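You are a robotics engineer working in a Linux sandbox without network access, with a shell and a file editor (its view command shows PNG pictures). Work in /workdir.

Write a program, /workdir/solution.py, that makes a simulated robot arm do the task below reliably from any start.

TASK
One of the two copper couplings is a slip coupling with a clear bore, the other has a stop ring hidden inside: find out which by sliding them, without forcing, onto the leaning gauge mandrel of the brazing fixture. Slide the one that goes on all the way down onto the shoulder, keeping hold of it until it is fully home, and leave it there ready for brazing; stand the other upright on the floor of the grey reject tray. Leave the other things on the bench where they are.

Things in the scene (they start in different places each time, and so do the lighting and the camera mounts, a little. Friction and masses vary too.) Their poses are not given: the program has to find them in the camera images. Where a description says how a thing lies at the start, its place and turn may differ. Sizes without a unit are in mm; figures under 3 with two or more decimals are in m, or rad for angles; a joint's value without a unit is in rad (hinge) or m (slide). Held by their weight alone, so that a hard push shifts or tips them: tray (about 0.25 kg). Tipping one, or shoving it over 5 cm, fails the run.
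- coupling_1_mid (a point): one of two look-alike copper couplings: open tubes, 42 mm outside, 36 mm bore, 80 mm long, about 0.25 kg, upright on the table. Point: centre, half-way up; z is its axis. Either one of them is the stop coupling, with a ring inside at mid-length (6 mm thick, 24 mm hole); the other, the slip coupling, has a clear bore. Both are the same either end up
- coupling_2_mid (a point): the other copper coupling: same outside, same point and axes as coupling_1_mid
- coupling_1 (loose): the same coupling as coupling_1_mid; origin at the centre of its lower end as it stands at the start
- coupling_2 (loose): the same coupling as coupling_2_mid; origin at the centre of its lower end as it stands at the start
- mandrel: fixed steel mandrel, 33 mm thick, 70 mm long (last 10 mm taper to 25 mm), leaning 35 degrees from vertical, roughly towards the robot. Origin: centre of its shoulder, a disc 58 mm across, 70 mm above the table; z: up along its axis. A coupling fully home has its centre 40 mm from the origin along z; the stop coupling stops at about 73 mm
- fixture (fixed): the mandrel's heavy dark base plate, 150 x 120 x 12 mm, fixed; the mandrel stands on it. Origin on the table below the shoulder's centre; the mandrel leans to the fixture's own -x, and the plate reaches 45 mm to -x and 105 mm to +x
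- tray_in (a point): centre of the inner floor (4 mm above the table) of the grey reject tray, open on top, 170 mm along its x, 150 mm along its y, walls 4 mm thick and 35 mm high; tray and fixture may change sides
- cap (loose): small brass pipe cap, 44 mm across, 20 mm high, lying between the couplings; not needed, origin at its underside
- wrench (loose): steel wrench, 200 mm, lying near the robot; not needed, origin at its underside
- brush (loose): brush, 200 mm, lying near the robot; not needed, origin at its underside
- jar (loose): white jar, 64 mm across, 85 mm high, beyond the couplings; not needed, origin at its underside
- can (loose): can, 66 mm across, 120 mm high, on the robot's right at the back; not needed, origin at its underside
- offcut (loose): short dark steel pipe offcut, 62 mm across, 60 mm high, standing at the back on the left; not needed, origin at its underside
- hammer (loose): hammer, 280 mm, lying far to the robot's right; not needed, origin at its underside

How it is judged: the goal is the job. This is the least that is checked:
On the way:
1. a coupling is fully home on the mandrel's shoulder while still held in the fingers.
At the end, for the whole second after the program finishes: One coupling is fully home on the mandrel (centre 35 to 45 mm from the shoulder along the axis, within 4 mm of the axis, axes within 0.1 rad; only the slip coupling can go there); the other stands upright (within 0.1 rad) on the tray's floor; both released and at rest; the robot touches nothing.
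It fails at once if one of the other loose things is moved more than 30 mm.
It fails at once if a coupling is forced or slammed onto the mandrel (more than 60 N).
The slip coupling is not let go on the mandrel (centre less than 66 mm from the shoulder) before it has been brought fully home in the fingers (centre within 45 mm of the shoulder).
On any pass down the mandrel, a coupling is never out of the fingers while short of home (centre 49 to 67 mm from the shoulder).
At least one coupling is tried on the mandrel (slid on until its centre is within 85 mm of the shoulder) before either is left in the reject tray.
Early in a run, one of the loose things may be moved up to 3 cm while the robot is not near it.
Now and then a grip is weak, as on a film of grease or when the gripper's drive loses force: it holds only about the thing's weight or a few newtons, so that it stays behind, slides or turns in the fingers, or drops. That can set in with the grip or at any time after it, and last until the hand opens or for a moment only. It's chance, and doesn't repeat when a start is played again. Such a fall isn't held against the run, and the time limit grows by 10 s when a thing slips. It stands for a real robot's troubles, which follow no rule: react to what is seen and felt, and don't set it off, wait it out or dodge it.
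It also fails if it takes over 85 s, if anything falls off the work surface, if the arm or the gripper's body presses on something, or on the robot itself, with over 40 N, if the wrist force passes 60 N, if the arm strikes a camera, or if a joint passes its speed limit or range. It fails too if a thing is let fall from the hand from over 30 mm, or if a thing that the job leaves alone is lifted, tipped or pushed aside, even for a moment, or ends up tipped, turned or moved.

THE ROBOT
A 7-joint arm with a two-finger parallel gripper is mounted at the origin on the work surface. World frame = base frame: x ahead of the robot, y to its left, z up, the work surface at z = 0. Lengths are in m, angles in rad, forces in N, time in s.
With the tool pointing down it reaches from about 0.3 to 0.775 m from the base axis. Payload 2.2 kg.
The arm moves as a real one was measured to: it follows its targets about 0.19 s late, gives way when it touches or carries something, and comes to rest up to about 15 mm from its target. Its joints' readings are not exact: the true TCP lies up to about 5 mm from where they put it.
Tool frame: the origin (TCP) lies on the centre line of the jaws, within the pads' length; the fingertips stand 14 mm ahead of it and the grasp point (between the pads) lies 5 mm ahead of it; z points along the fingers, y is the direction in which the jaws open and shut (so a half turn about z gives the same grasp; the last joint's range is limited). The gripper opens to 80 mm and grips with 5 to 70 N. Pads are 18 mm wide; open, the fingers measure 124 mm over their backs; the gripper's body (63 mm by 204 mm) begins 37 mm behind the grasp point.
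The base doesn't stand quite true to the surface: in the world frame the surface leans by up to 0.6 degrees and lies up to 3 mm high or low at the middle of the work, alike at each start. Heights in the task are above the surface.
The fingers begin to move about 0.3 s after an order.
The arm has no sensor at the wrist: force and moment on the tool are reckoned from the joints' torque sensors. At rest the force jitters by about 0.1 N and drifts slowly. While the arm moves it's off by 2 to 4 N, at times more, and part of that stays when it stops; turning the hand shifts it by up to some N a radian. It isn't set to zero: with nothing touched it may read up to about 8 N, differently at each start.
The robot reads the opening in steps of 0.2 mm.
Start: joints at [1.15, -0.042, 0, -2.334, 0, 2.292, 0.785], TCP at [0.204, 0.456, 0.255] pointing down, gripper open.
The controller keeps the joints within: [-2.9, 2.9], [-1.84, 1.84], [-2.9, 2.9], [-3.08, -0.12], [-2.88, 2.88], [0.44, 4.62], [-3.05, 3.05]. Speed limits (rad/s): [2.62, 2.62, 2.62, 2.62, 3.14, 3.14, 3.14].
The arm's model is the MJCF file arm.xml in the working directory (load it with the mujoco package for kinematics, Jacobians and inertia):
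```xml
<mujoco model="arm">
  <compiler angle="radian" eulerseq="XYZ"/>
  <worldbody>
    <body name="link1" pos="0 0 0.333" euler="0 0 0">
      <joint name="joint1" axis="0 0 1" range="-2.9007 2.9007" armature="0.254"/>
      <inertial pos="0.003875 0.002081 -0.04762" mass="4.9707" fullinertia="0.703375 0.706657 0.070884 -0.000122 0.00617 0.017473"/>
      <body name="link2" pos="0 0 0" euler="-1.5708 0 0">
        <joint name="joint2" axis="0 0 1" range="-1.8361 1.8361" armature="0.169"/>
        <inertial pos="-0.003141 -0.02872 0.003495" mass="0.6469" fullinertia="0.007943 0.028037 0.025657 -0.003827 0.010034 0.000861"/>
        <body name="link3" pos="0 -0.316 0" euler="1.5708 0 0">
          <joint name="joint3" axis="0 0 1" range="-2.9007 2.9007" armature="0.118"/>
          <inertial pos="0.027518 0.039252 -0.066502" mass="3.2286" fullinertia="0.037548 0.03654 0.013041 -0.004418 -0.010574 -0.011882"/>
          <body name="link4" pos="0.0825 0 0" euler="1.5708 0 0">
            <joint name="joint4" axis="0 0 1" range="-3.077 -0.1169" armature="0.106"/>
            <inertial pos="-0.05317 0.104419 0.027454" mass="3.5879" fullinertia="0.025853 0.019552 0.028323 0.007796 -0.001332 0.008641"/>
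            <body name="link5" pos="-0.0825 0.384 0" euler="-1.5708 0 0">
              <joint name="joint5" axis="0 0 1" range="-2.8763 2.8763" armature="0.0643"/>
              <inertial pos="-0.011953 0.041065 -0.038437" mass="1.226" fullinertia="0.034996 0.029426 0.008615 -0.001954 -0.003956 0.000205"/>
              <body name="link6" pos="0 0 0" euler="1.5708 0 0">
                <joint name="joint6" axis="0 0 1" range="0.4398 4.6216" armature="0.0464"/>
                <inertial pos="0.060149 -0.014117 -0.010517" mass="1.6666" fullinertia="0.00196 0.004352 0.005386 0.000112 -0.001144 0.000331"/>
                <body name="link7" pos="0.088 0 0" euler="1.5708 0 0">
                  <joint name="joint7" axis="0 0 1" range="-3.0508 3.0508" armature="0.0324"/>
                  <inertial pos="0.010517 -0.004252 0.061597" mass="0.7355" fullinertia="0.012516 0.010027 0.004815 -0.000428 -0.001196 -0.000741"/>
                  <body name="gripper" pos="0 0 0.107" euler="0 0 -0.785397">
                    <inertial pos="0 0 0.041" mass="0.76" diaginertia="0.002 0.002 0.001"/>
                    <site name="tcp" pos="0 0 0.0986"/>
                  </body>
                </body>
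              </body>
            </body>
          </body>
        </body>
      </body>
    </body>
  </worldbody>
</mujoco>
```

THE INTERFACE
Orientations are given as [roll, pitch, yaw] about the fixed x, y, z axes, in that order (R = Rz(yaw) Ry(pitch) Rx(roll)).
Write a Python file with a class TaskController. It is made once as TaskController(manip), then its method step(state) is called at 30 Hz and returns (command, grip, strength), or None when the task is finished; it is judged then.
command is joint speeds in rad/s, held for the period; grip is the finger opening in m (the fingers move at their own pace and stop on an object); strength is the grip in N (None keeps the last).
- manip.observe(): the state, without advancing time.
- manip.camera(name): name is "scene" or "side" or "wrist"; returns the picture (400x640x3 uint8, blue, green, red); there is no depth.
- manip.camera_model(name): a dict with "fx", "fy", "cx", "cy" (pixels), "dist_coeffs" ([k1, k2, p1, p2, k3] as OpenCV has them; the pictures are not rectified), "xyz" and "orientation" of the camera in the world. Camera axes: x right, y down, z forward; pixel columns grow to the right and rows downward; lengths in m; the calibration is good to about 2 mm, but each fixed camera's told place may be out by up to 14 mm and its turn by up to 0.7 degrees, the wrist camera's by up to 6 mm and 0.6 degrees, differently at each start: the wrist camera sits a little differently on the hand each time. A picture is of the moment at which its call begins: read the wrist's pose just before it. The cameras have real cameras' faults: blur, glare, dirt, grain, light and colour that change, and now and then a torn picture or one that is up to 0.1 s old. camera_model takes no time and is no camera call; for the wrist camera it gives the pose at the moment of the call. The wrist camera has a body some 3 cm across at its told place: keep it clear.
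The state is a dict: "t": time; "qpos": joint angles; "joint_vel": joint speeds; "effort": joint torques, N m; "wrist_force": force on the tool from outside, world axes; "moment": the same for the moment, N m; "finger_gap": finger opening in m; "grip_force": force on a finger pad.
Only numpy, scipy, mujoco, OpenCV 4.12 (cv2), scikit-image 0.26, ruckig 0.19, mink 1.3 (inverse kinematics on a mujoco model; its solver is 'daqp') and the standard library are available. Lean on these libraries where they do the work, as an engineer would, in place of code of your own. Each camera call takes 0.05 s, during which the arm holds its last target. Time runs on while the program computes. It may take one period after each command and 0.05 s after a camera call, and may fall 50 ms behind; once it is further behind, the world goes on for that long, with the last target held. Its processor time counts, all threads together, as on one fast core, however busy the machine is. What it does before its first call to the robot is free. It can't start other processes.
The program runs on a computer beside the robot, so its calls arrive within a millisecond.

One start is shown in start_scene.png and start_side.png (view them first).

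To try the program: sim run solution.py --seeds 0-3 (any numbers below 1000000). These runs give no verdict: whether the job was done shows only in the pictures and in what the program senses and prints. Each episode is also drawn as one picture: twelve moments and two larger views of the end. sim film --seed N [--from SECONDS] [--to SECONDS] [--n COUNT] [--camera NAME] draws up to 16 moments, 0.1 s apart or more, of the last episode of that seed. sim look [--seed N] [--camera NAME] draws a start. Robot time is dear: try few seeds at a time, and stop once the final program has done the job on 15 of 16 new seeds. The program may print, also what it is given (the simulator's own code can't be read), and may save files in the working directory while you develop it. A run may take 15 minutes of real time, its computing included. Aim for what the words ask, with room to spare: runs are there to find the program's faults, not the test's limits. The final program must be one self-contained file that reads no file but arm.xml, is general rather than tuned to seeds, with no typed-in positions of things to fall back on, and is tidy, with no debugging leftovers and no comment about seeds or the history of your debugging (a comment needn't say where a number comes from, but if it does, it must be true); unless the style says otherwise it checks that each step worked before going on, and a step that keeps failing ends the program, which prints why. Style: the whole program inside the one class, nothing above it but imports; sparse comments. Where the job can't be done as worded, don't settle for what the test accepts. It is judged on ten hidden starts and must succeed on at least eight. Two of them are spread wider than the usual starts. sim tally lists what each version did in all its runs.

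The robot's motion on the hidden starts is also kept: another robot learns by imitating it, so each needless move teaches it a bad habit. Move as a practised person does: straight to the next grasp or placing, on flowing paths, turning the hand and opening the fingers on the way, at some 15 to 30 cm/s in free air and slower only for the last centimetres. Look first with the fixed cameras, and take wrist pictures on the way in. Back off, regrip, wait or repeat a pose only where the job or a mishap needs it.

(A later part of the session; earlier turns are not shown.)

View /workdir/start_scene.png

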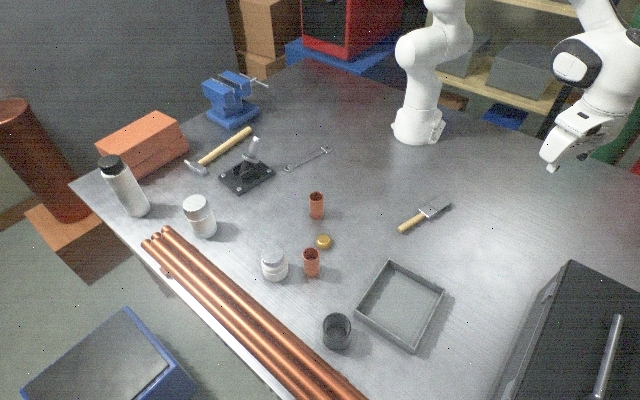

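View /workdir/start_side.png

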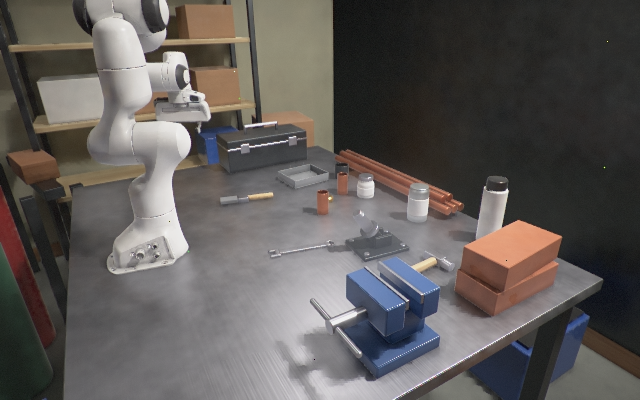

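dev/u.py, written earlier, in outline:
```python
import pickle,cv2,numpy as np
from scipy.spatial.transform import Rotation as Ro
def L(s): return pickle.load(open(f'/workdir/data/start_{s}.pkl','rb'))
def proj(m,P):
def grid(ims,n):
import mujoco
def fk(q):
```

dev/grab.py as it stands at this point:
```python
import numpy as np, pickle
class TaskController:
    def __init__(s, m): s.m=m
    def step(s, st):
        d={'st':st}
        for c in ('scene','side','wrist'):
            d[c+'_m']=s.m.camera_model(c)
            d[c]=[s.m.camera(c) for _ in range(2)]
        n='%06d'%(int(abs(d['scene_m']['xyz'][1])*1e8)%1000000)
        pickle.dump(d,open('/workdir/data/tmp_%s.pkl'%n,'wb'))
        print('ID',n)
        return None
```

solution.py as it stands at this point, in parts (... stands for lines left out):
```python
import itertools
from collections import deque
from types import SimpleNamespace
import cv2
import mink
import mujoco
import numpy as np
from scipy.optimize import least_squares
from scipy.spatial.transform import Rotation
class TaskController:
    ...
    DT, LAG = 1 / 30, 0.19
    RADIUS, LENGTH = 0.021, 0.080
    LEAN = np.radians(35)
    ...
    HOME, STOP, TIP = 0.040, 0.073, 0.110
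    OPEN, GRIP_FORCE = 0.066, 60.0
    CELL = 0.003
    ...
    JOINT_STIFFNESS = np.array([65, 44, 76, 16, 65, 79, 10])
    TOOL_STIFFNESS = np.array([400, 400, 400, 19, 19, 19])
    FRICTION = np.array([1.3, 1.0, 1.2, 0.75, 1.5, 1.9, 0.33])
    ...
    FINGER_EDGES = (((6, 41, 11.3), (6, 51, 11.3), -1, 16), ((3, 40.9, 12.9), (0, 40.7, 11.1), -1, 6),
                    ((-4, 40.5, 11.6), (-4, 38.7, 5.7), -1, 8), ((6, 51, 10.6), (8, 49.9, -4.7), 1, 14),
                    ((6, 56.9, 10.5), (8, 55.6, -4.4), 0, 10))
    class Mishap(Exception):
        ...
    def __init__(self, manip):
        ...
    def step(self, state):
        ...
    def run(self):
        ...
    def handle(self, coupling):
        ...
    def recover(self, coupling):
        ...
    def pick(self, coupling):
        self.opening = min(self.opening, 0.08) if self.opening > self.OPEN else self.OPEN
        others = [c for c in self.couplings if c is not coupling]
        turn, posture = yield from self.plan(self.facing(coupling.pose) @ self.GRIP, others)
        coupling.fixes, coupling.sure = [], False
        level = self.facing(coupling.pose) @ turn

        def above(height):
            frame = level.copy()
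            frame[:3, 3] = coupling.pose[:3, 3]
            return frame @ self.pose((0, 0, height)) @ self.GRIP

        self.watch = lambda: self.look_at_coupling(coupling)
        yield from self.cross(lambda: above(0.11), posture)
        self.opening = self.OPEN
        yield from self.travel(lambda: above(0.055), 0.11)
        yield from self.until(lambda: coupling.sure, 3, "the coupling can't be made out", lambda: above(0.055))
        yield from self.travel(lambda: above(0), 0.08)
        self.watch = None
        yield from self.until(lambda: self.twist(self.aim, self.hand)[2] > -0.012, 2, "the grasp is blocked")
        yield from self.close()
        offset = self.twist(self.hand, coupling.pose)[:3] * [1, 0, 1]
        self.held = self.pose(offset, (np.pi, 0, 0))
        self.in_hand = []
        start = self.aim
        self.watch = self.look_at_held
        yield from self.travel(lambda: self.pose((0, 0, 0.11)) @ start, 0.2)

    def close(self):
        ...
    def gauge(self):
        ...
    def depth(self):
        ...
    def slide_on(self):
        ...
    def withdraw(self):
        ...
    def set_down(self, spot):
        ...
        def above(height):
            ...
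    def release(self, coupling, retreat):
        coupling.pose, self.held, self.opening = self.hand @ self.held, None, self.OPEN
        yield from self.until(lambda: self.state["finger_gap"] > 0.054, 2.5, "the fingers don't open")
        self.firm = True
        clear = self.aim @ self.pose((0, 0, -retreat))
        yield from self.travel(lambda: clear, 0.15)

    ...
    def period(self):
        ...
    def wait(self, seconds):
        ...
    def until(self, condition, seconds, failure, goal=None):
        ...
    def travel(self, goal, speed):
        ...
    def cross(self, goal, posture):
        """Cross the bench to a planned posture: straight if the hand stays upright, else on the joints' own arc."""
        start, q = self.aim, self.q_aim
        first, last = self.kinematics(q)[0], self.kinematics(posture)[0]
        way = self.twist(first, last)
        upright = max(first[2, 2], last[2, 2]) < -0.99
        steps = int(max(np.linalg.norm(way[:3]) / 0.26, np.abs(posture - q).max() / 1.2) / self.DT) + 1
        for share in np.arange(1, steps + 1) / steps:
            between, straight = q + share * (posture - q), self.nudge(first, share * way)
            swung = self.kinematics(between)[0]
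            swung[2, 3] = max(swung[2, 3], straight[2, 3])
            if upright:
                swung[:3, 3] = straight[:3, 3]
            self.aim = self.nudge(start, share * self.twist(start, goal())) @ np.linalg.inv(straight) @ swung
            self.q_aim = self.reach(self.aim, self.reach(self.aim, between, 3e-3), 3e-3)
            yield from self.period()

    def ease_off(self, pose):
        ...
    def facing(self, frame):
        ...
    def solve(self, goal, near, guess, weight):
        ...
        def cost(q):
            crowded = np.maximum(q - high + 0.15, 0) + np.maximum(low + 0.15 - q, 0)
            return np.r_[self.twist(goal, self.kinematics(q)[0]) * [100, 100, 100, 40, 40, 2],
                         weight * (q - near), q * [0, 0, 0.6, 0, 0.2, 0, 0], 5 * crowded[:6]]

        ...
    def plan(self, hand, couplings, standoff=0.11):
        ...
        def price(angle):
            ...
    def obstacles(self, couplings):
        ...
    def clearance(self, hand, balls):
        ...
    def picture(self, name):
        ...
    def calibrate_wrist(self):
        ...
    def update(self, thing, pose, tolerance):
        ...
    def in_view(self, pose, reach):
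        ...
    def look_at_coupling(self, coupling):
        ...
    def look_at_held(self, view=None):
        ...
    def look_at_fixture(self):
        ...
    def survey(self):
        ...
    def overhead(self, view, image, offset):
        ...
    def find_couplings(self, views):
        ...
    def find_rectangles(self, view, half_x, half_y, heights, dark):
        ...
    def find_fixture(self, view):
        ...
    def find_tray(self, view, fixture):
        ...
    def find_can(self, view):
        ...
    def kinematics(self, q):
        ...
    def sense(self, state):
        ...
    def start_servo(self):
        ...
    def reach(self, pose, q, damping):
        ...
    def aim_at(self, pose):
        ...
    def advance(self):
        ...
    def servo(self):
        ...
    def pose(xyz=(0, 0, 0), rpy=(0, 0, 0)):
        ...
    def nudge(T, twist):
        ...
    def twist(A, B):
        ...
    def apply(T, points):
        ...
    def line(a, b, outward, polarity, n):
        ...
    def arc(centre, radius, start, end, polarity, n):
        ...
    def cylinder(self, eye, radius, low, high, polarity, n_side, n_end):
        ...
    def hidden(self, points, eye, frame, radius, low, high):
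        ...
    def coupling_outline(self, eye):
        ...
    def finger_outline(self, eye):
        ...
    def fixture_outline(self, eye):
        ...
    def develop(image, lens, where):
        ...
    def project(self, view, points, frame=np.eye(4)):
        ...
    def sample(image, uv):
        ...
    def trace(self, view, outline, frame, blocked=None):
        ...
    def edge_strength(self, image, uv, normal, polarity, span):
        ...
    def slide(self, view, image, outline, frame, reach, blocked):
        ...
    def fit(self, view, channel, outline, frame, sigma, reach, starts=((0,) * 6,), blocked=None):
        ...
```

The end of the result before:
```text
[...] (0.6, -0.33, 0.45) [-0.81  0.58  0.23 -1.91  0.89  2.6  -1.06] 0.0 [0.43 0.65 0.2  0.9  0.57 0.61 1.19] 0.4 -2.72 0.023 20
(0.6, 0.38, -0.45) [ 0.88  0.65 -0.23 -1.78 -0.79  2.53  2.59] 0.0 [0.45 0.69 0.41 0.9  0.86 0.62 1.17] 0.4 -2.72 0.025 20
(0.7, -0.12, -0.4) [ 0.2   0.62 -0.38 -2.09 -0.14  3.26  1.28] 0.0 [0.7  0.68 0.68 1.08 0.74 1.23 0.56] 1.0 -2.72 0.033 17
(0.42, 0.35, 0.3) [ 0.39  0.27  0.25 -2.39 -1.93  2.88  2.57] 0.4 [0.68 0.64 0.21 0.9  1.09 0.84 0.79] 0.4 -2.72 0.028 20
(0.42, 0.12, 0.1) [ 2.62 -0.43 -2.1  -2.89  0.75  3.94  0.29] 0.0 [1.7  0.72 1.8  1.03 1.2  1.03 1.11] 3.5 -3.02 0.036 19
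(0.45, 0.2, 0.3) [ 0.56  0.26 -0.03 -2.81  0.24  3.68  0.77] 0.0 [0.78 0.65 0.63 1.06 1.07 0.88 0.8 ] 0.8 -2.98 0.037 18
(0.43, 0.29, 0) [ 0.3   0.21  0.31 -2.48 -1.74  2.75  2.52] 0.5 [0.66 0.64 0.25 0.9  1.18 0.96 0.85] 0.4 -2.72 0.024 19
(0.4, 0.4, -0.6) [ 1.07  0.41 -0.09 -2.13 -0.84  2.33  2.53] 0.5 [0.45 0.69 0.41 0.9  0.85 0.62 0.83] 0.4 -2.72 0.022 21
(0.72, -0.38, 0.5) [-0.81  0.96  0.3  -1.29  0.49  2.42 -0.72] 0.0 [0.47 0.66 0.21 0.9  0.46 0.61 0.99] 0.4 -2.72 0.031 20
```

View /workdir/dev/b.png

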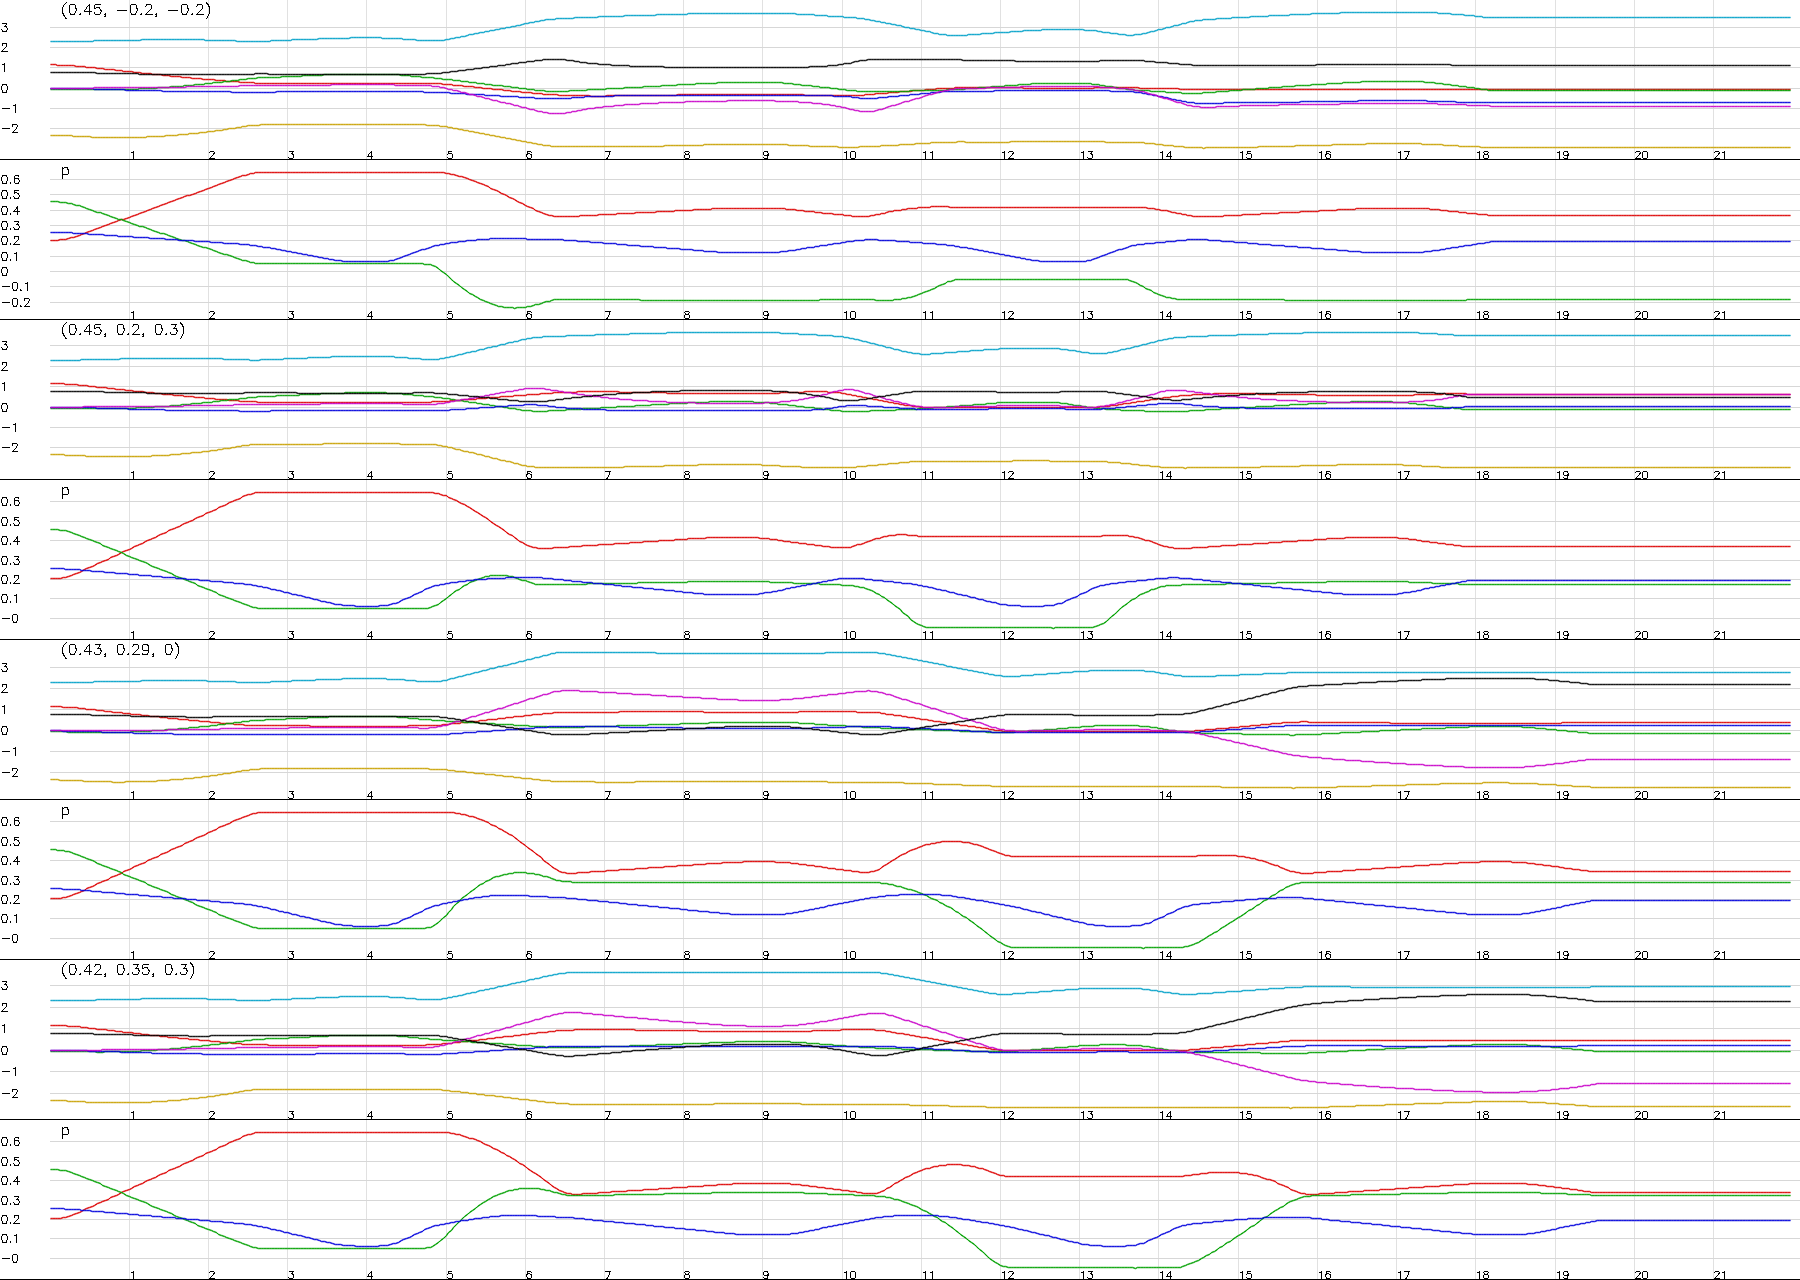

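```bash
cd /workdir; python - <<'E'
t=open('solution.py').read()
t=t.replace('''        steps = int(max(np.linalg.norm(way[:3]) / 0.26, np.abs(posture - q).max() / 1.2) / self.DT) + 1
''','''        arc = np.diff([self.kinematics(p)[0][:3, 3] for p in np.linspace(q, posture, 6)], axis=0)
        length = np.linalg.norm(way[:3]) if upright else 5 * np.linalg.norm(arc, axis=1).max()
        steps = int(max(length / 0.28, np.abs(posture - q).max() / 1.2) / self.DT) + 1
''').replace("5 * crowded[:6]]","5 * crowded[:6], max(q[5] - 3, 0)]")
t=t.replace("        self.in_hand = []\n","        coupling.in_hand = True\n").replace("        coupling.pose, self.held, self.opening = self.hand","        coupling.in_hand = False\n        coupling.pose, self.held, self.opening = self.hand")
import re
t=re.sub(r'\n *print\("[cftp]",.*','',t)
open('solution.py','w').write(t)
E
cat > dev/wrap.py <<'E'
import sys,pickle,numpy as np,cv2,traceback,time
sys.path.insert(0,'/workdir')
import importlib.util
sp=importlib.util.spec_from_file_location('sol','/workdir/solution.py');S=importlib.util.module_from_spec(sp);sp.loader.exec_module(S)
class Spy:
    def __init__(s,m): s.m=m;s.last=None
    def __getattr__(s,k): return getattr(s.m,k)
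    def camera(s,n): s.last=s.m.camera(n);return s.last
class TaskController(S.TaskController):
    def __init__(s,m):
        super().__init__(Spy(m));s.log=[];s.pics=[];s.fits=[];s.id=None
    def picture(s,n):
        v=super().picture(n);v.k=len(s.pics);s.pics.append((s.now-.05,n,s.manip.last,v.lens,v.pose,v.hand));return v
    def fit(s,view,ch,ol,fr,*a,**k):
        r=super().fit(view,ch,ol,fr,*a,**k);s.fits.append((view.k,ol.__name__,sys._getframe(1).f_code.co_name,fr,r[0],r[1]));return r
    def stack(s):
        g=s.job;o=[]
        while g is not None and hasattr(g,'gi_code'): o.append(g.gi_code.co_name);g=g.gi_yieldfrom
        return '/'.join(x for x in o[1:] if x not in('period','handle'))
    def step(s,st):
        if s.id is None: s.id='%06d'%(int(abs(s.manip.camera_model('scene')['xyz'][1])*1e8)%1000000);print('ID',s.id)
        try: r=super().step(st)
        except Exception: print(traceback.format_exc());r=None
        if r is not None:
            r=s.tamper(r)
            s.log.append(dict(st,q_ref=s.q_ref,cmd=r[0],open=r[1],held=s.held,firm=s.firm,ph=s.stack(),fix=s.fixture.pose,now=s.now))
        if r is None or st['t']>84: pickle.dump(dict(log=s.log,pics=s.pics,fits=s.fits),open('/workdir/data/tmp_%s.pkl'%s.id,'wb'))
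        return r
    def tamper(s,r): return r
E
cat > dev/go.sh <<'E'
cd /workdir; sim run ${2:-dev/wrap.py} --seeds $1 > dev/out.txt; grep -v '^ *ID\|printed:' dev/out.txt | sed 's/(forces smoothed.*limit)//'; python - <<'P'
import re,os
t=open('/workdir/dev/out.txt').read()
for s,i in re.findall(r'seed (\d+):(?:(?!\nseed ).)*?ID (\d+)',t,re.S):
    if os.path.exists(f'/workdir/data/tmp_{i}.pkl'): os.rename(f'/workdir/data/tmp_{i}.pkl',f'/workdir/data/run_{s}.pkl')
P
E
cat > dev/an.py <<'E'
import sys,os;sys.path.insert(0,'/workdir');os.chdir('/workdir')
from u import *
from solution import TaskController as TC
from types import SimpleNamespace as N
np.set_printoptions(suppress=True,precision=1,linewidth=170)
c=TC(None)
def R(s): return pickle.load(open(f'data/run_{s}.pkl','rb'))
def fits(D,a=0,b=99):
    for k,ol,who,f0,f1,q in D['fits']:
        t,n,im,lens,pose,hand=D['pics'][k]
        if n!='wrist' or not a<t<b: continue
        if 'held' in who: x=c.twist(c.pose(rpy=(np.pi,0,0)),np.linalg.inv(hand)@f1)
        elif 'calib' in who: x=c.twist(hand,f1)
        elif 'fixture' in ol: x=np.r_[(f1@c.MANDREL@c.pose((0,0,.07)))[:3,3],c.twist(np.eye(4),f1)[3:]]
        else: x=c.twist(np.eye(4),f1)
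        print(k,'%.2f'%t,who[-8:],x*1e3,'%.2f'%q)
def phases(D):
    o=[];p=None
    for l in D['log']:
        if l['ph']!=p: p=l['ph'];o.append('%.1f %s'%(l['t'],p))
    print(' | '.join(o))
def plots(D,a=0,b=99):
    lg=[l for l in D['log'] if a<l['t']<b];g=lambda k:np.array([l[k] for l in lg]);t=g('t');qr=g('q_ref');tn=g('now')
    H=[c.kinematics(q)[0] for q in g('qpos')];qd=np.array([np.interp(t-.19-1/30,tn,qr[:,j]) for j in range(7)]).T
    e=np.array([c.twist(c.kinematics(q)[0],h) for q,h in zip(qd,H)])*1e3
    rel=np.array([c.twist(l['fix']@c.MANDREL,h@l['held']@c.pose((0,0,-.04)))[:3]*1e3 if l['held'] is not None else [0]*3 for l,h in zip(lg,H)]);rel[np.linalg.norm(rel,axis=1)>130]=0;rel[:,2]/=10
    v=np.array([np.linalg.norm(fk(q)[2][:3]@w) for q,w in zip(g('qpos'),g('joint_vel'))])
    plot(t,[('speed,z',np.c_[v,[h[2,3] for h in H]]),('err tool mm',e[:,:3].clip(-15,15)),('err mrad',e[:,3:]),('end rel mandrel x,y mm, z cm',rel.clip(-8,13)),('F',g('wrist_force')),('gap,gf',np.c_[g('finger_gap')*1e3,g('grip_force'),g('open')*1e3]),('cmd',g('cmd'))],'dev/a.png',H=200)
def shots(D,ks,n=4,fn='dev/b.png'):
    o=[]
    for k in ks:
        t,nm,im,lens,pose,hand=D['pics'][k];im=im.copy();v=N(lens=lens,pose=pose)
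        for kk,ol,who,f0,f1,q in D['fits']:
            if kk==k and hasattr(c,ol):
                for u in c.trace(v,getattr(c,ol),f1)[1]: cv2.circle(im,tuple((u*4).astype(int)),4,(0,255,0) if q>.55 else (0,0,255),-1,cv2.LINE_AA,2)
        cv2.putText(im,'%d %.2f'%(k,t),(5,20),0,.7,(0,255,255),2);o.append(im)
    cv2.imwrite(fn,grid(o,n))
if __name__=='__main__':
    D=R(sys.argv[1]);ab=list(map(float,sys.argv[2:4]));phases(D);fits(D,*ab);plots(D,*ab)
    ks=[k for k,p in enumerate(D['pics']) if not ab or ab[0]<p[0]<ab[1]];shots(D,ks[::max(1,-(-len(ks)//16))])
E
bash dev/go.sh 0-1; cd dev; python an.py 0
```

View /workdir/dev/a.png

View /workdir/dev/b.png

```text
seed 0: ran (25.09 s, 0.31 s of it while the program computed)
  peaks : {'wrist_N': 19.49, 'joint_speed': 0.43}
    Done: slip coupling home, stop coupling in the tray.
seed 1: ran (20.7 s, 0.28 s of it while the program computed)
  peaks : {'wrist_N': 11.75, 'joint_speed': 0.43}
    Done: slip coupling home, stop coupling in the tray.
seed 0 drawn, picture: /workdir/pics/film_30_0.png
seed 1 drawn, picture: /workdir/pics/film_30_1.png
2 run
0.0 pick/cross | 2.3 pick/travel | 2.8 pick/until | 2.9 pick/travel | 3.6 pick/until | 3.9 pick/close/until | 4.5 pick/travel | 5.0 gauge/cross | 6.3 gauge/travel | 6.7 gauge/until | 6.7 gauge/slide_on | 8.5 withdraw/travel | 9.3 set_down/cross | 11.1 set_down/travel | 11.6 set_down | 12.7 release/until | 13.2 release/travel | 13.9 pick/cross | 14.6 pick/travel | 15.2 pick/until | 15.4 pick/travel | 16.1 pick/until | 16.4 pick/close/until | 17.0 pick/travel | 17.5 gauge/cross | 19.0 gauge/travel | 19.5 gauge/slide_on | 22.2 release/until | 22.8 release/travel | 23.2 wait
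3 2.29 coupling [436.6 -64.3  34.1  -0.2   0.2   0. ] 0.93
4 2.58 coupling [431.9 -61.4  36.   -0.4   0.2  -0. ] 0.89
5 2.86 coupling [429.6 -60.7  37.3  -1.    0.    0. ] 0.94
6 3.14 coupling [429.7 -60.3  38.3  -0.9  -0.1   0. ] 0.94
7 3.43 coupling [429.9 -60.   38.8  -0.8  -0.2   0. ] 0.97
8 4.48 _at_held [ -2.   -0.1 -22.8  -0.2  -1.1   0. ] 1.00
9 4.76 _at_held [ -1.9  -0.1 -22.7  -0.3  -1.5  -0. ] 1.00
10 5.04 _at_held [ -2.   -0.1 -23.8  -0.6  -2.6  -0. ] 1.00
11 5.33 _at_held [ -2.1  -0.  -23.   -0.6  -2.9   0. ] 1.00
12 5.61 _at_held [ -2.1  -0.  -23.3  -0.5  -3.3   0. ] 1.00
13 5.89 _at_held [ -2.3  -0.  -23.6  -0.5  -3.2   0. ] 1.00
13 5.89 _fixture [ 490.3  163.   128.8   -1.8   -0.6 -371.7] 0.61
14 6.17 _at_held [ -2.3  -0.1 -23.1  -0.4  -2.5   0. ] 1.00
14 6.17 _fixture [ 492.3  162.8  126.2   -5.2    1.7 -358. ] 0.66
15 6.46 _at_held [ -2.1  -0.  -22.7  -0.2  -0.9   0. ] 0.95
15 6.46 _fixture [ 494.5  161.3  127.7   -6.3   -1.8 -354.7] 0.68
16 6.74 _at_held [ -1.8  -0.  -22.9  -0.   -0.2   0. ] 1.00
16 6.74 _fixture [ 496.6  160.8  127.7   -8.1   -2.8 -354.3] 0.88
17 7.03 _at_held [ -1.6  -0.1 -22.9  -0.2  -0.3   0. ] 0.95
17 7.03 _fixture [ 496.7  160.7  127.5   -8.2   -3.7 -353.2] 0.87
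18 7.31 _at_held [ -1.7  -0.1 -23.3  -0.2   0.2   0. ] 0.95
18 7.31 _fixture [ 496.5  160.2  127.4   -7.3   -4.3 -351.5] 0.85
19 8.52 _at_held [ -1.7  -0.2 -20.7  -0.3   1.1   0. ] 0.98
20 8.57 _at_held [ -1.6  -0.2 -20.3  -0.3   1.5   0. ] 0.95
21 8.86 _at_held [ -1.3  -0.2 -20.4  -0.3   0.6   0. ] 0.95
22 9.14 _at_held [ -1.2  -0.2 -20.8  -0.5  -0.1   0. ] 0.98
23 9.42 _at_held [ -1.3  -0.1 -21.4  -0.6  -0.3   0. ] 0.88
24 9.71 _at_held [ -1.6  -0.  -23.   -0.4  -0.2   0. ] 0.95
25 9.99 _at_held [ -1.9   0.  -22.7  -0.1  -0.2   0. ] 0.95
26 10.27 _at_held [ -2.1   0.  -22.6   0.4   1.3   0. ] 0.93
27 10.56 _at_held [ -2.1   0.  -22.9   0.3   1.4   0. ] 1.00
28 10.84 _at_held [ -2.2   0.  -23.3   0.2   1.7   0. ] 1.00
29 11.12 _at_held [ -2.1  -0.1 -23.3   0.4   1.4   0. ] 1.00
30 11.41 _at_held [ -2.2  -0.  -23.9   0.4   1.8   0. ] 0.98
31 11.69 _at_held [ -2.3  -0.2 -23.5   0.5   2.    0. ] 1.00
32 11.97 _at_held [ -2.4  -0.3 -24.2   0.5   2.6   0. ] 0.95
33 14.79 coupling [682.8 -42.2  31.2   0.4   0.3  -0. ] 0.61
34 15.07 coupling [684.6 -45.9  35.7  -0.4   0.   -0. ] 0.74
35 15.36 coupling [685.  -46.1  36.7  -0.7  -0.    0. ] 0.86
36 15.64 coupling [685.6 -46.2  38.1  -1.1  -0.2   0. ] 0.89
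37 15.92 coupling [685.4 -46.2  38.   -1.1  -0.1   0. ] 0.90
38 16.97 _at_held [ -2.6  -0.9 -23.7  -0.8   0.1   0. ] 0.95
39 17.26 _at_held [ -3.   -0.9 -24.5  -1.2   0.2  -0. ] 0.95
40 17.54 _at_held [ -3.2  -0.9 -26.1  -1.9  -0.6   0. ] 1.00
41 17.82 _at_held [ -3.5  -0.9 -25.3  -2.5  -1.8   0. ] 1.00
42 18.11 _at_held [ -3.4  -0.8 -24.9  -3.1  -3.    0. ] 1.00
42 18.11 _fixture [ 485.1  152.3  124.4   -1.3    0.3 -348.9] 0.82
43 18.39 _at_held [ -3.3  -0.7 -24.7  -3.4  -3.6   0. ] 1.00
43 18.39 _fixture [ 488.5  152.1  125.9   -0.3    0.5 -345.8] 0.80
44 18.68 _at_held [ -3.3  -0.7 -24.3  -3.9  -4.1   0. ] 1.00
44 18.68 _fixture [ 492.   153.7  127.1   -0.9   -0.2 -350.2] 0.59
45 18.96 _at_held [ -3.3  -0.7 -24.3  -3.9  -4.9   0. ] 0.98
45 18.96 _fixture [ 493.9  155.9  126.6   -3.9   -0.9 -355.2] 0.58
46 19.24 _at_held [ -3.6  -0.8 -26.1  -4.3  -5.5   0. ] 0.98
46 19.24 _fixture [ 496.1  158.   127.7   -3.4    0.4 -352.8] 0.78
47 19.52 _at_held [ -3.5  -0.7 -25.7  -4.8  -6.    0. ] 1.00
47 19.52 _fixture [ 496.4  161.   127.5   -8.8   -2.6 -355.6] 0.93
48 19.81 _at_held [ -3.5  -0.8 -25.6  -5.3  -6.7   0. ] 0.98
48 19.81 _fixture [ 496.4  161.3  127.5   -9.2   -2.6 -356.5] 0.93
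49 20.09 _at_held [ -3.5  -0.7 -25.5  -5.9  -8.    0. ] 0.95
49 20.09 _fixture [ 496.6  160.5  127.4   -7.7   -3.5 -352.9] 0.86
50 22.21 _at_held [ -3.9  -0.8 -24.9  -6.2  -6.9   0. ] 0.95
```

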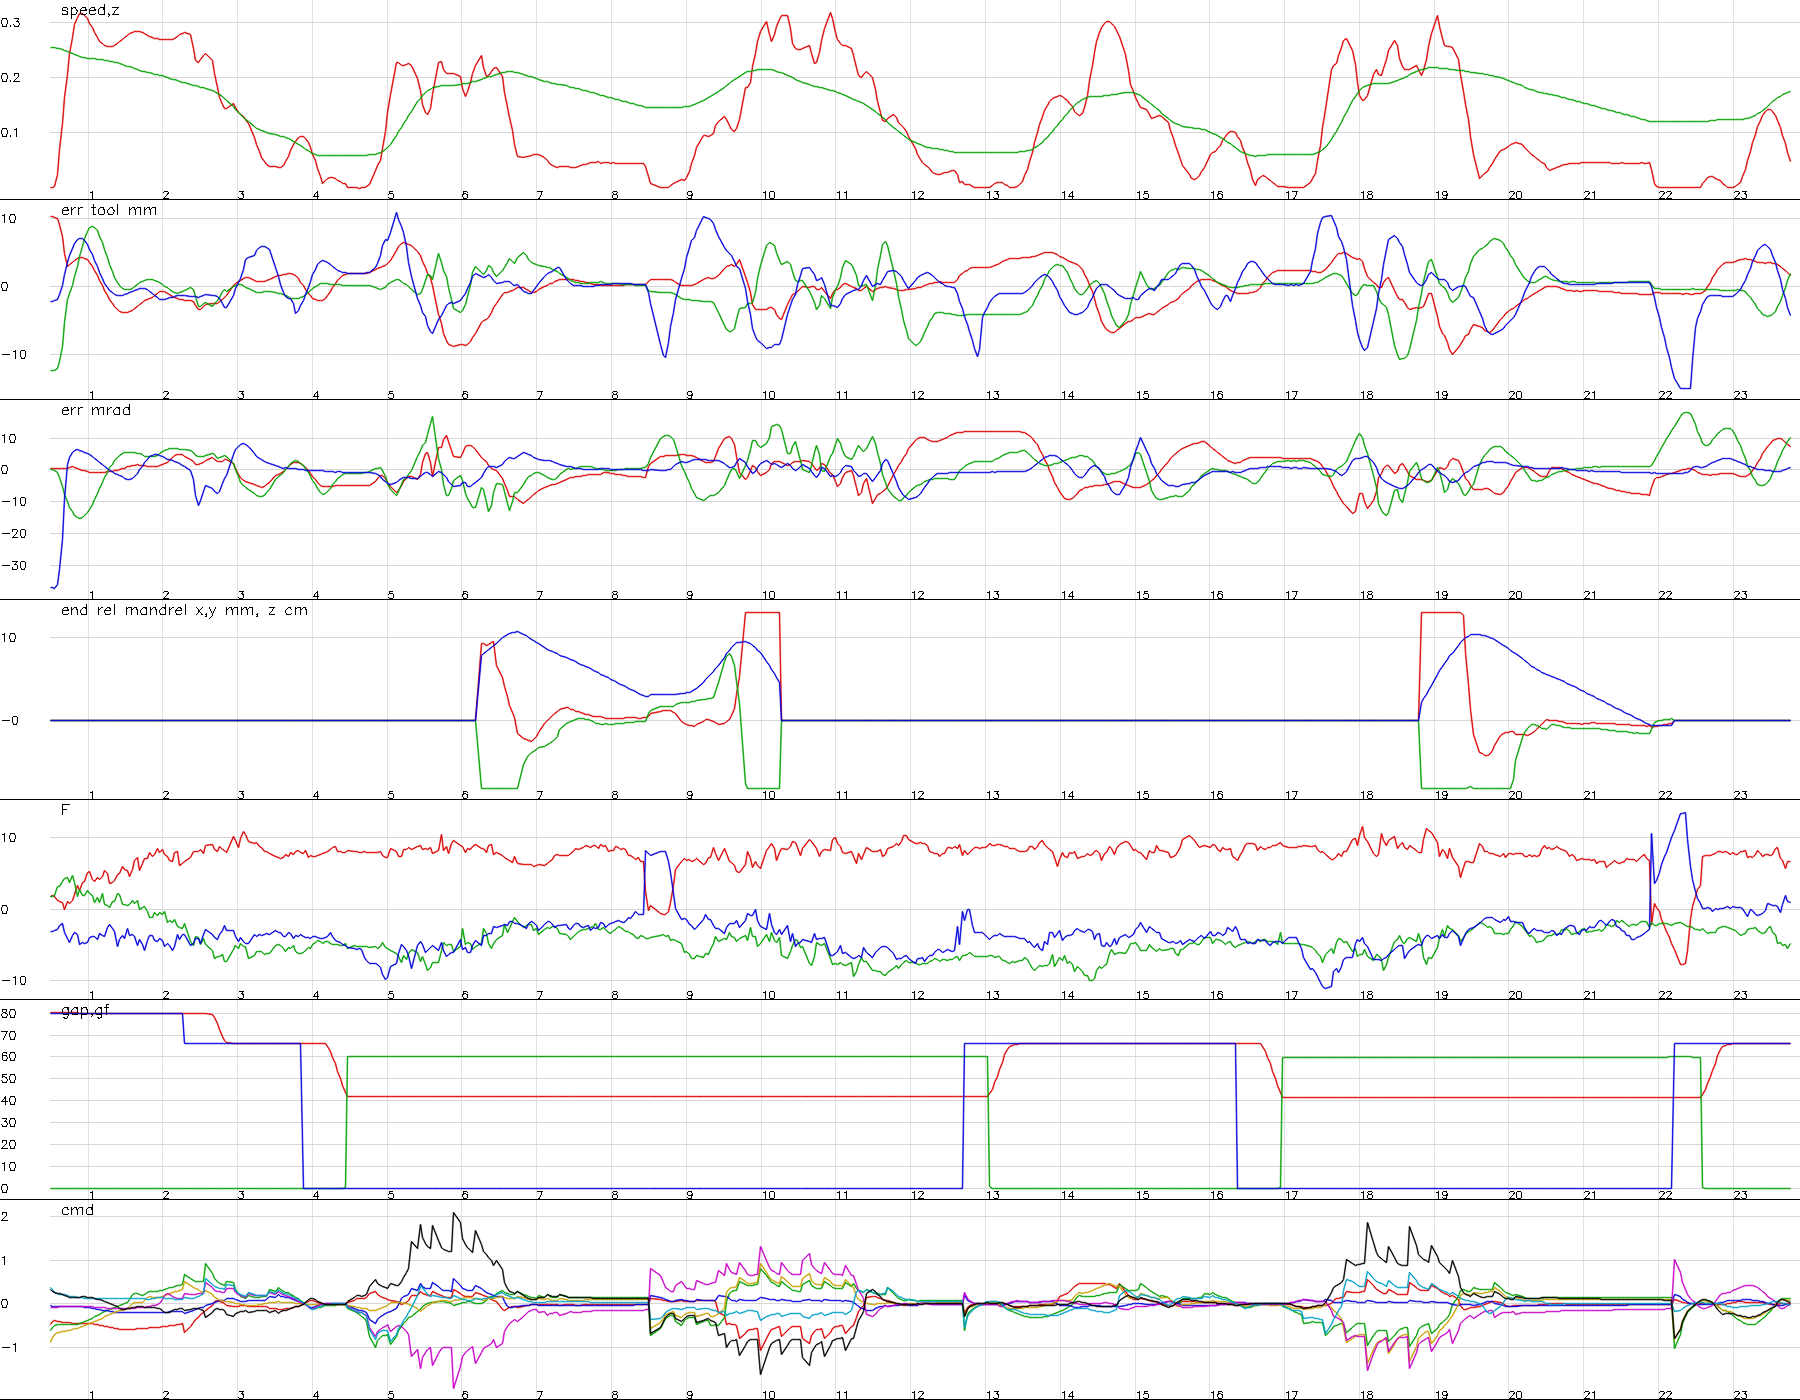

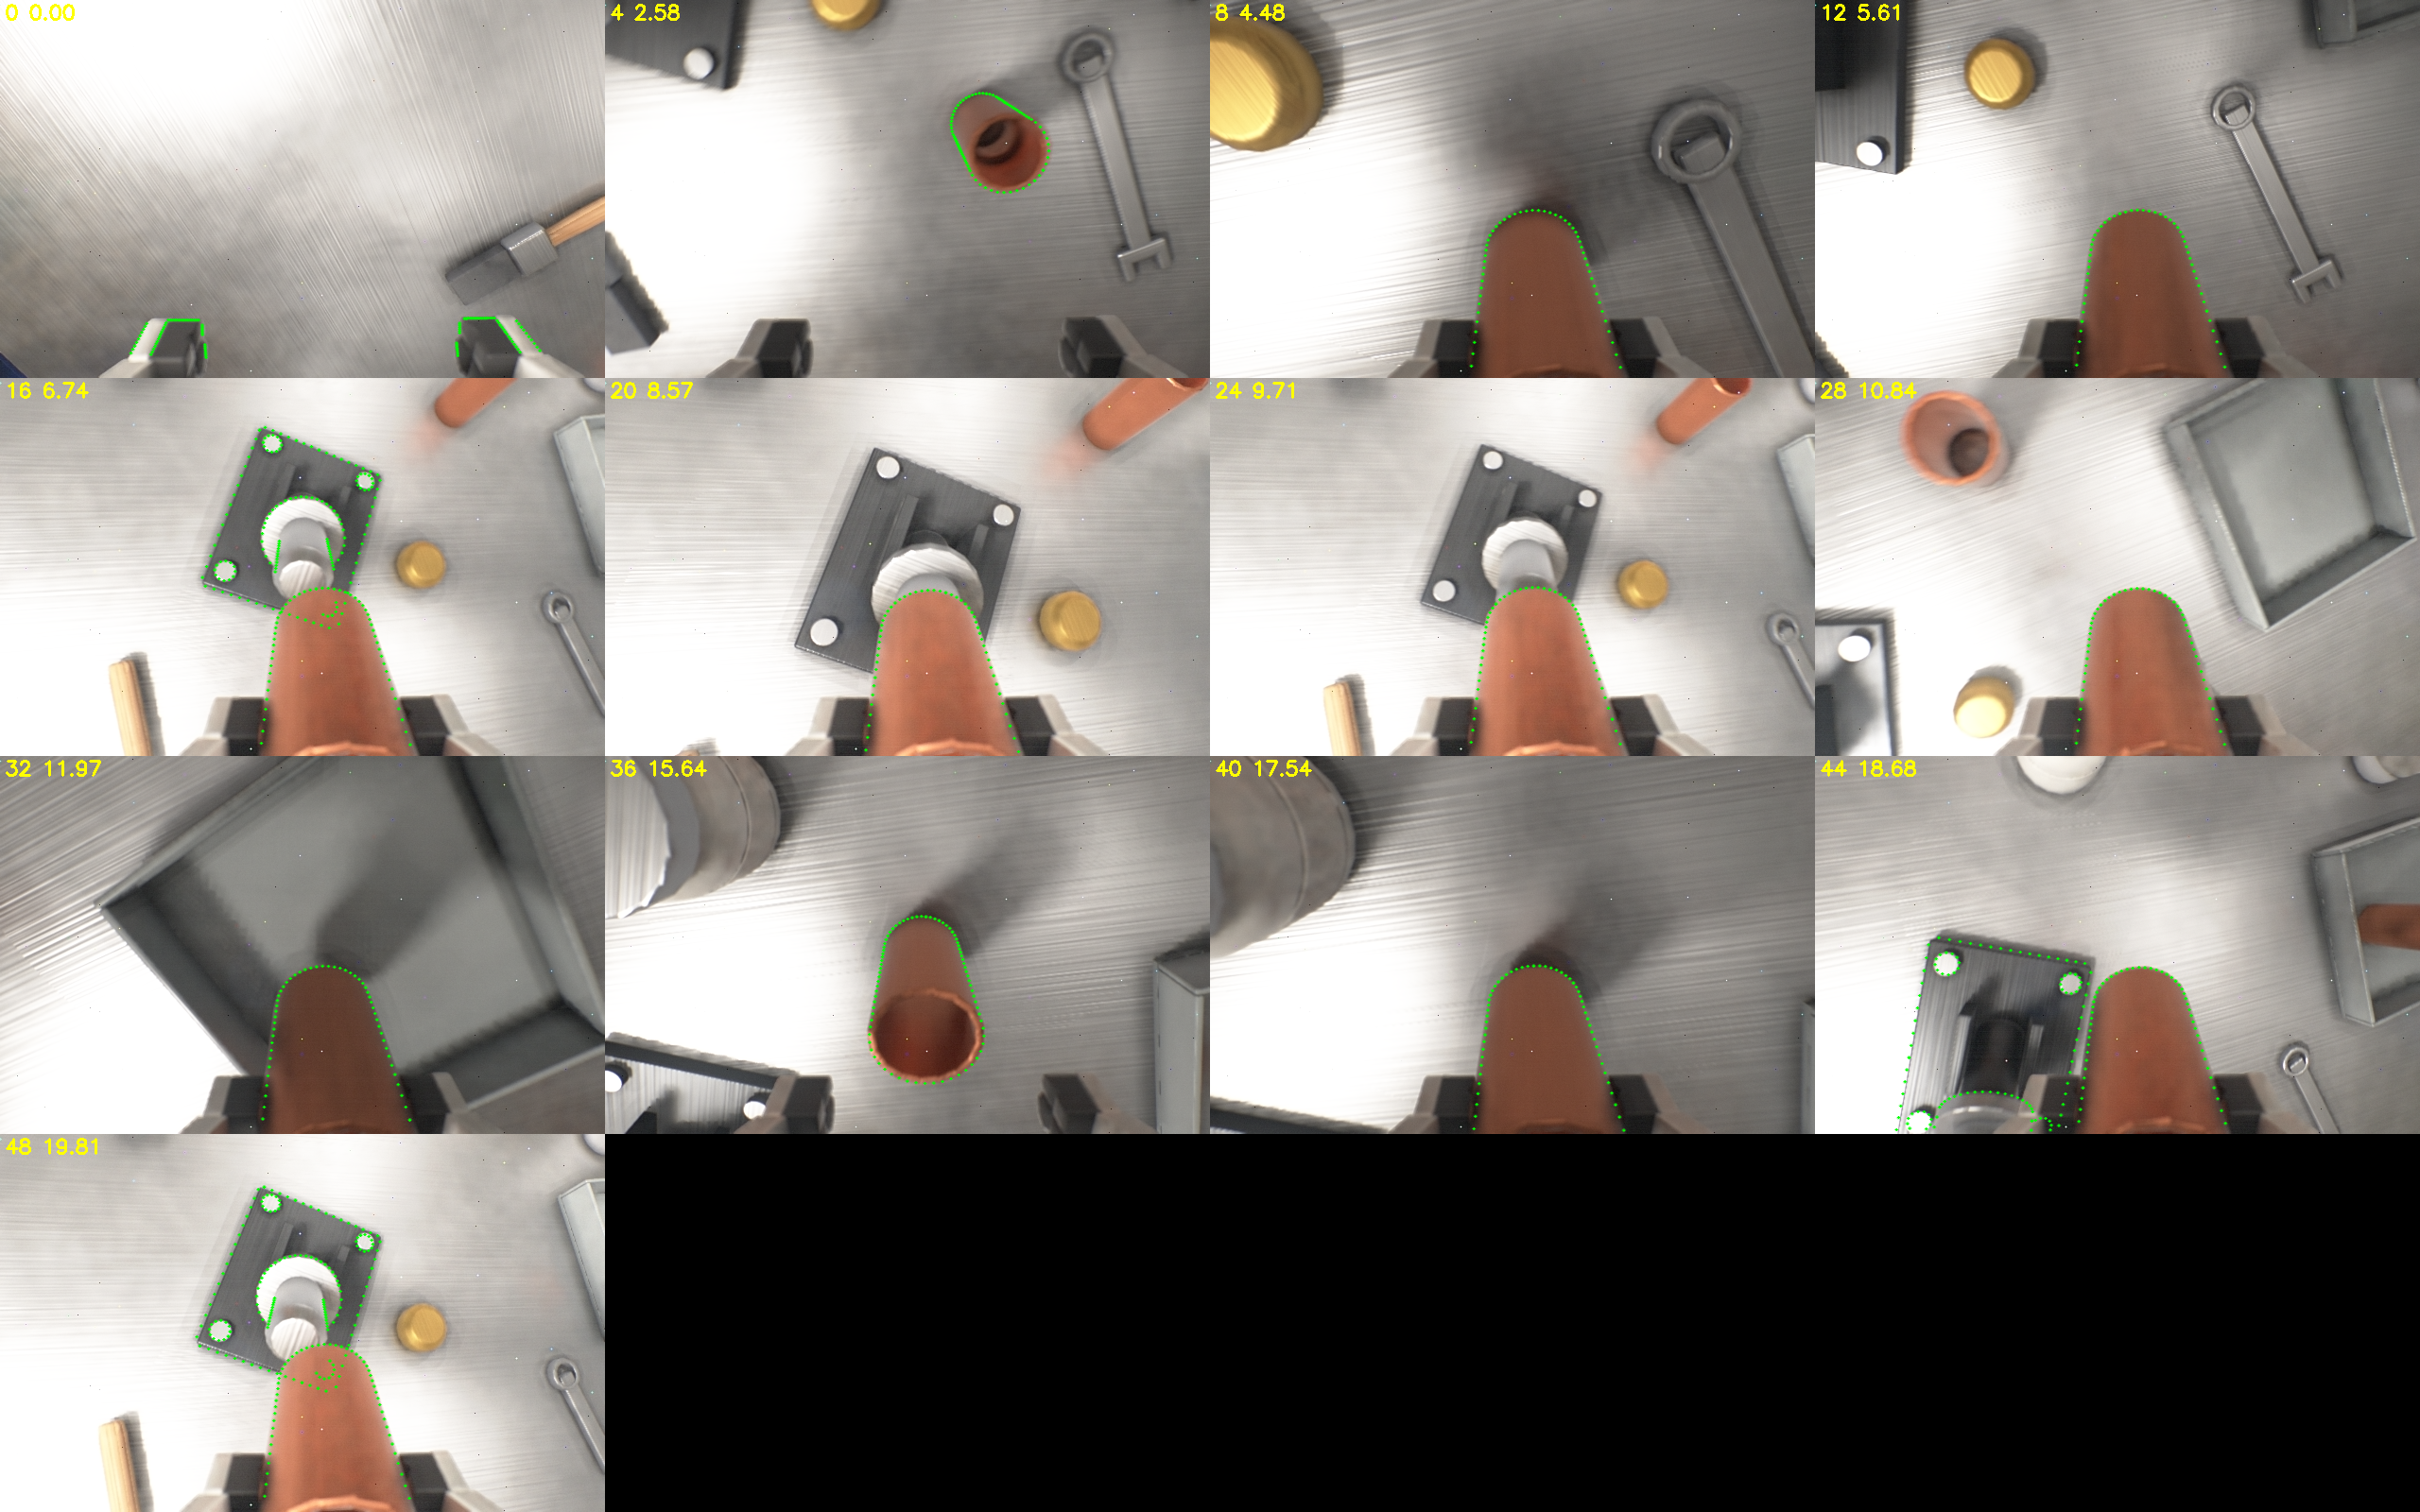

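View /workdir/pics/film_30_0.png

```bash
cd /workdir/dev; cat > lat.py <<'E'
from an import *
for s in sys.argv[1:]:
    D=R(s);lg=D['log'];T=np.array([l['t'] for l in lg]);Q=np.array([l['qpos'] for l in lg]);W=np.array([l['joint_vel'] for l in lg])
    F=[f for f in D['fits'] if f[2] in('look_at_fixture','look_at_coupling') and f[5]>.55]
    for i,(k,ol,who,f0,f1,q) in enumerate(F):
        t,n,im,lens,pose,hand=D['pics'][k];j=i
        while j+1<len(F) and F[j+1][2]==who and D['pics'][F[j+1][0]][0]-t<2.2: j+=1
        a=np.argmin(abs(T-t));P=np.array([0,0,.05*('fix' in who)]);p=c.apply(f1,P);ref=c.apply(F[j][4],P)
        h2=c.kinematics(Q[a]+W[a]*.001)[0];h1=c.kinematics(Q[a])[0];v=(c.apply(h2@np.linalg.inv(h1),p)-p)*1e3
        if np.linalg.norm(v[:2])>.1: print(s,k,who[8:],'v %.2f lat %.1f ms'%(np.linalg.norm(v[:2]),(p-ref)[:2]@v[:2]/(v[:2]@v[:2])*1e3),(p-ref)*1e3)
E
python lat.py 0 1
cat > hb.py <<'E'
from an import *
for s in sys.argv[1:]:
    D=R(s);lg=D['log']
    for i in range(1,len(lg)):
        l=lg[i-1]
        if l['ph'].endswith('slide_on') and not lg[i]['ph'].endswith('slide_on'):
            h=c.kinematics(l['qpos'])[0];print(s,'contact centre',c.twist(l['fix']@c.MANDREL,h@l['held'])[:3]*1e3,'held',l['held'][:3,3]*1e3)
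        if l['held'] is None and lg[i]['held'] is not None:
            f=[f for f in D['fits'] if f[2]=='look_at_coupling' and D['pics'][f[0]][0]<l['t']][-1];print(s,'from table',c.twist(c.kinematics(l['qpos'])[0],f[4])[:3]*1e3,'gap %.1f'%(lg[i+3]['finger_gap']*1e3))
E
python hb.py 0 1
```

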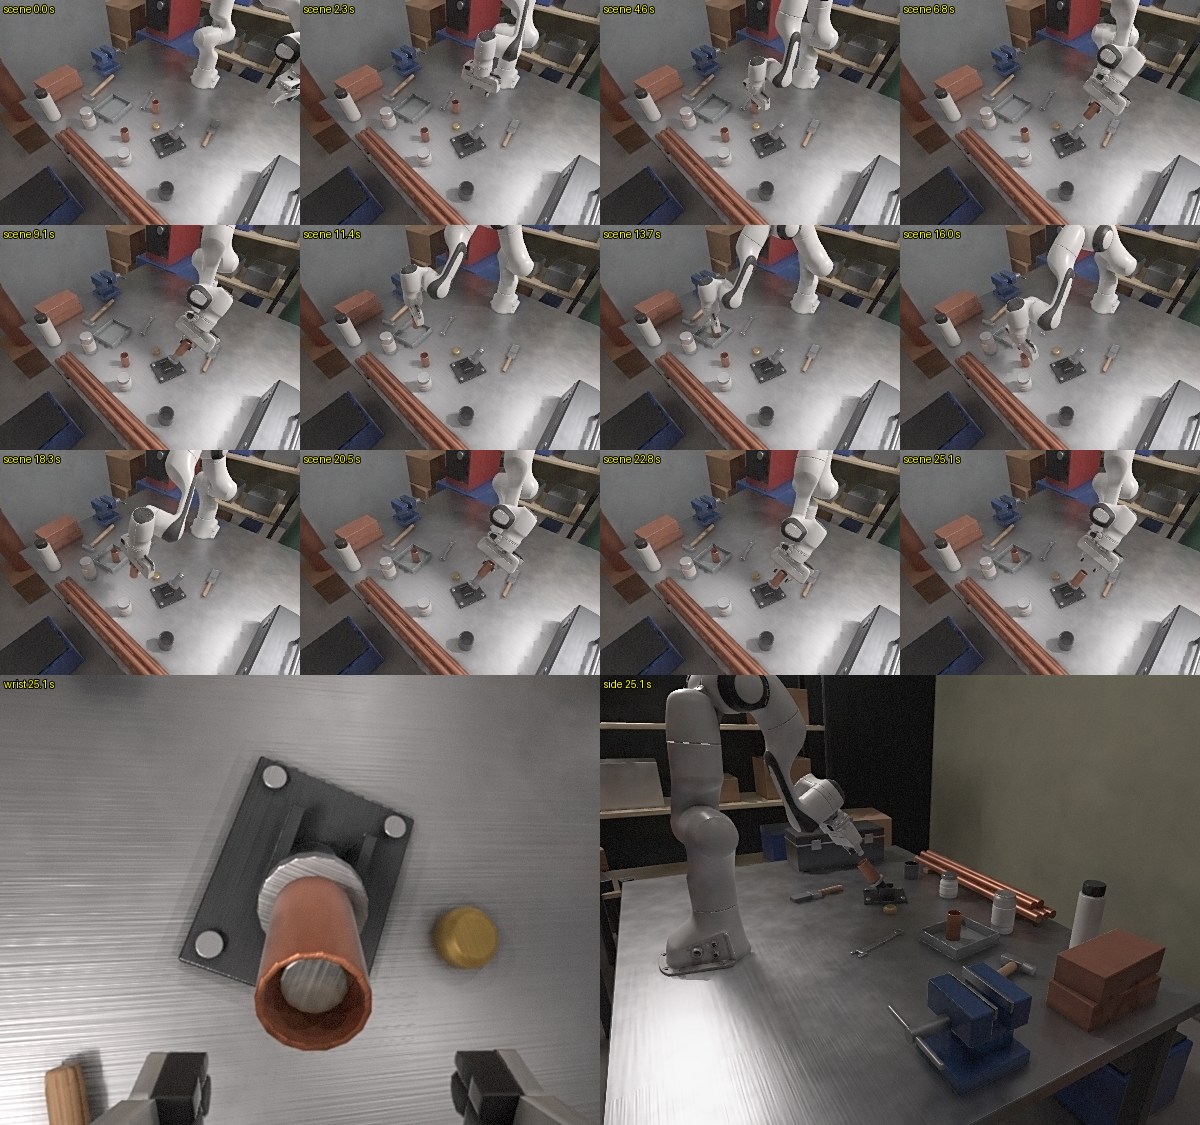

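```text
0 3 coupling v 0.30 lat 16.6 ms [ 6.6 -4.2 -4.7]
0 4 coupling v 0.25 lat 7.8 ms [ 1.9 -1.4 -2.8]
0 13 fixture v 0.18 lat -2.0 ms [-6.8  2.4  1.3]
0 14 fixture v 0.22 lat 1.3 ms [-4.8  2.6 -1.4]
0 15 fixture v 0.25 lat 1.1 ms [-2.3  1.1  0.3]
0 33 coupling v 0.28 lat 9.8 ms [-2.6  3.9 -6.8]
0 34 coupling v 0.12 lat -0.3 ms [-0.8  0.3 -2.4]
0 42 fixture v 0.10 lat 34.2 ms [-11.7  -7.5  -3.3]
0 43 fixture v 0.16 lat -20.4 ms [-8.2 -7.6 -1.7]
0 44 fixture v 0.12 lat 2.3 ms [-4.8 -6.2 -0.5]
0 45 fixture v 0.22 lat -6.3 ms [-2.9 -4.4 -0.9]
0 46 fixture v 0.23 lat -4.0 ms [-0.8 -2.1  0. ]
1 3 coupling v 0.27 lat 17.4 ms [ 6.3 -2.1 -3.3]
1 4 coupling v 0.23 lat 11.5 ms [ 1.5 -2.2 -3.5]
1 16 fixture v 0.29 lat 12.6 ms [ 9.4 -2.6  3.6]
1 17 fixture v 0.32 lat 4.0 ms [ 4.8 -1.6  3.9]
1 18 fixture v 0.25 lat 2.5 ms [ 0.4 -0.7  0. ]
1 23 coupling v 0.23 lat -2.3 ms [-6.7  1.8 -4.1]
1 24 coupling v 0.16 lat 2.9 ms [-4.9  0.7 -2.6]
1 25 coupling v 0.14 lat 3.1 ms [-2.9  0.1 -1.9]
0 from table [-1.7 -0.2 21.1] gap 42.0
0 contact centre [ 0.4  0.8 68.6] held [-1.7  0.1 23.3]
0 from table [-2.3 -0.4 22.8] gap 41.6
0 contact centre [-0.7  0.1 34.6] held [-3.5  0.7 25.5]
1 from table [-1.  -0.  21.3] gap 41.8
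1 contact centre [ 0.4 -0.6 40.4] held [-6.  -0.1 19.5]
1 from table [-1.  -0.8 23.2] gap 41.8
```

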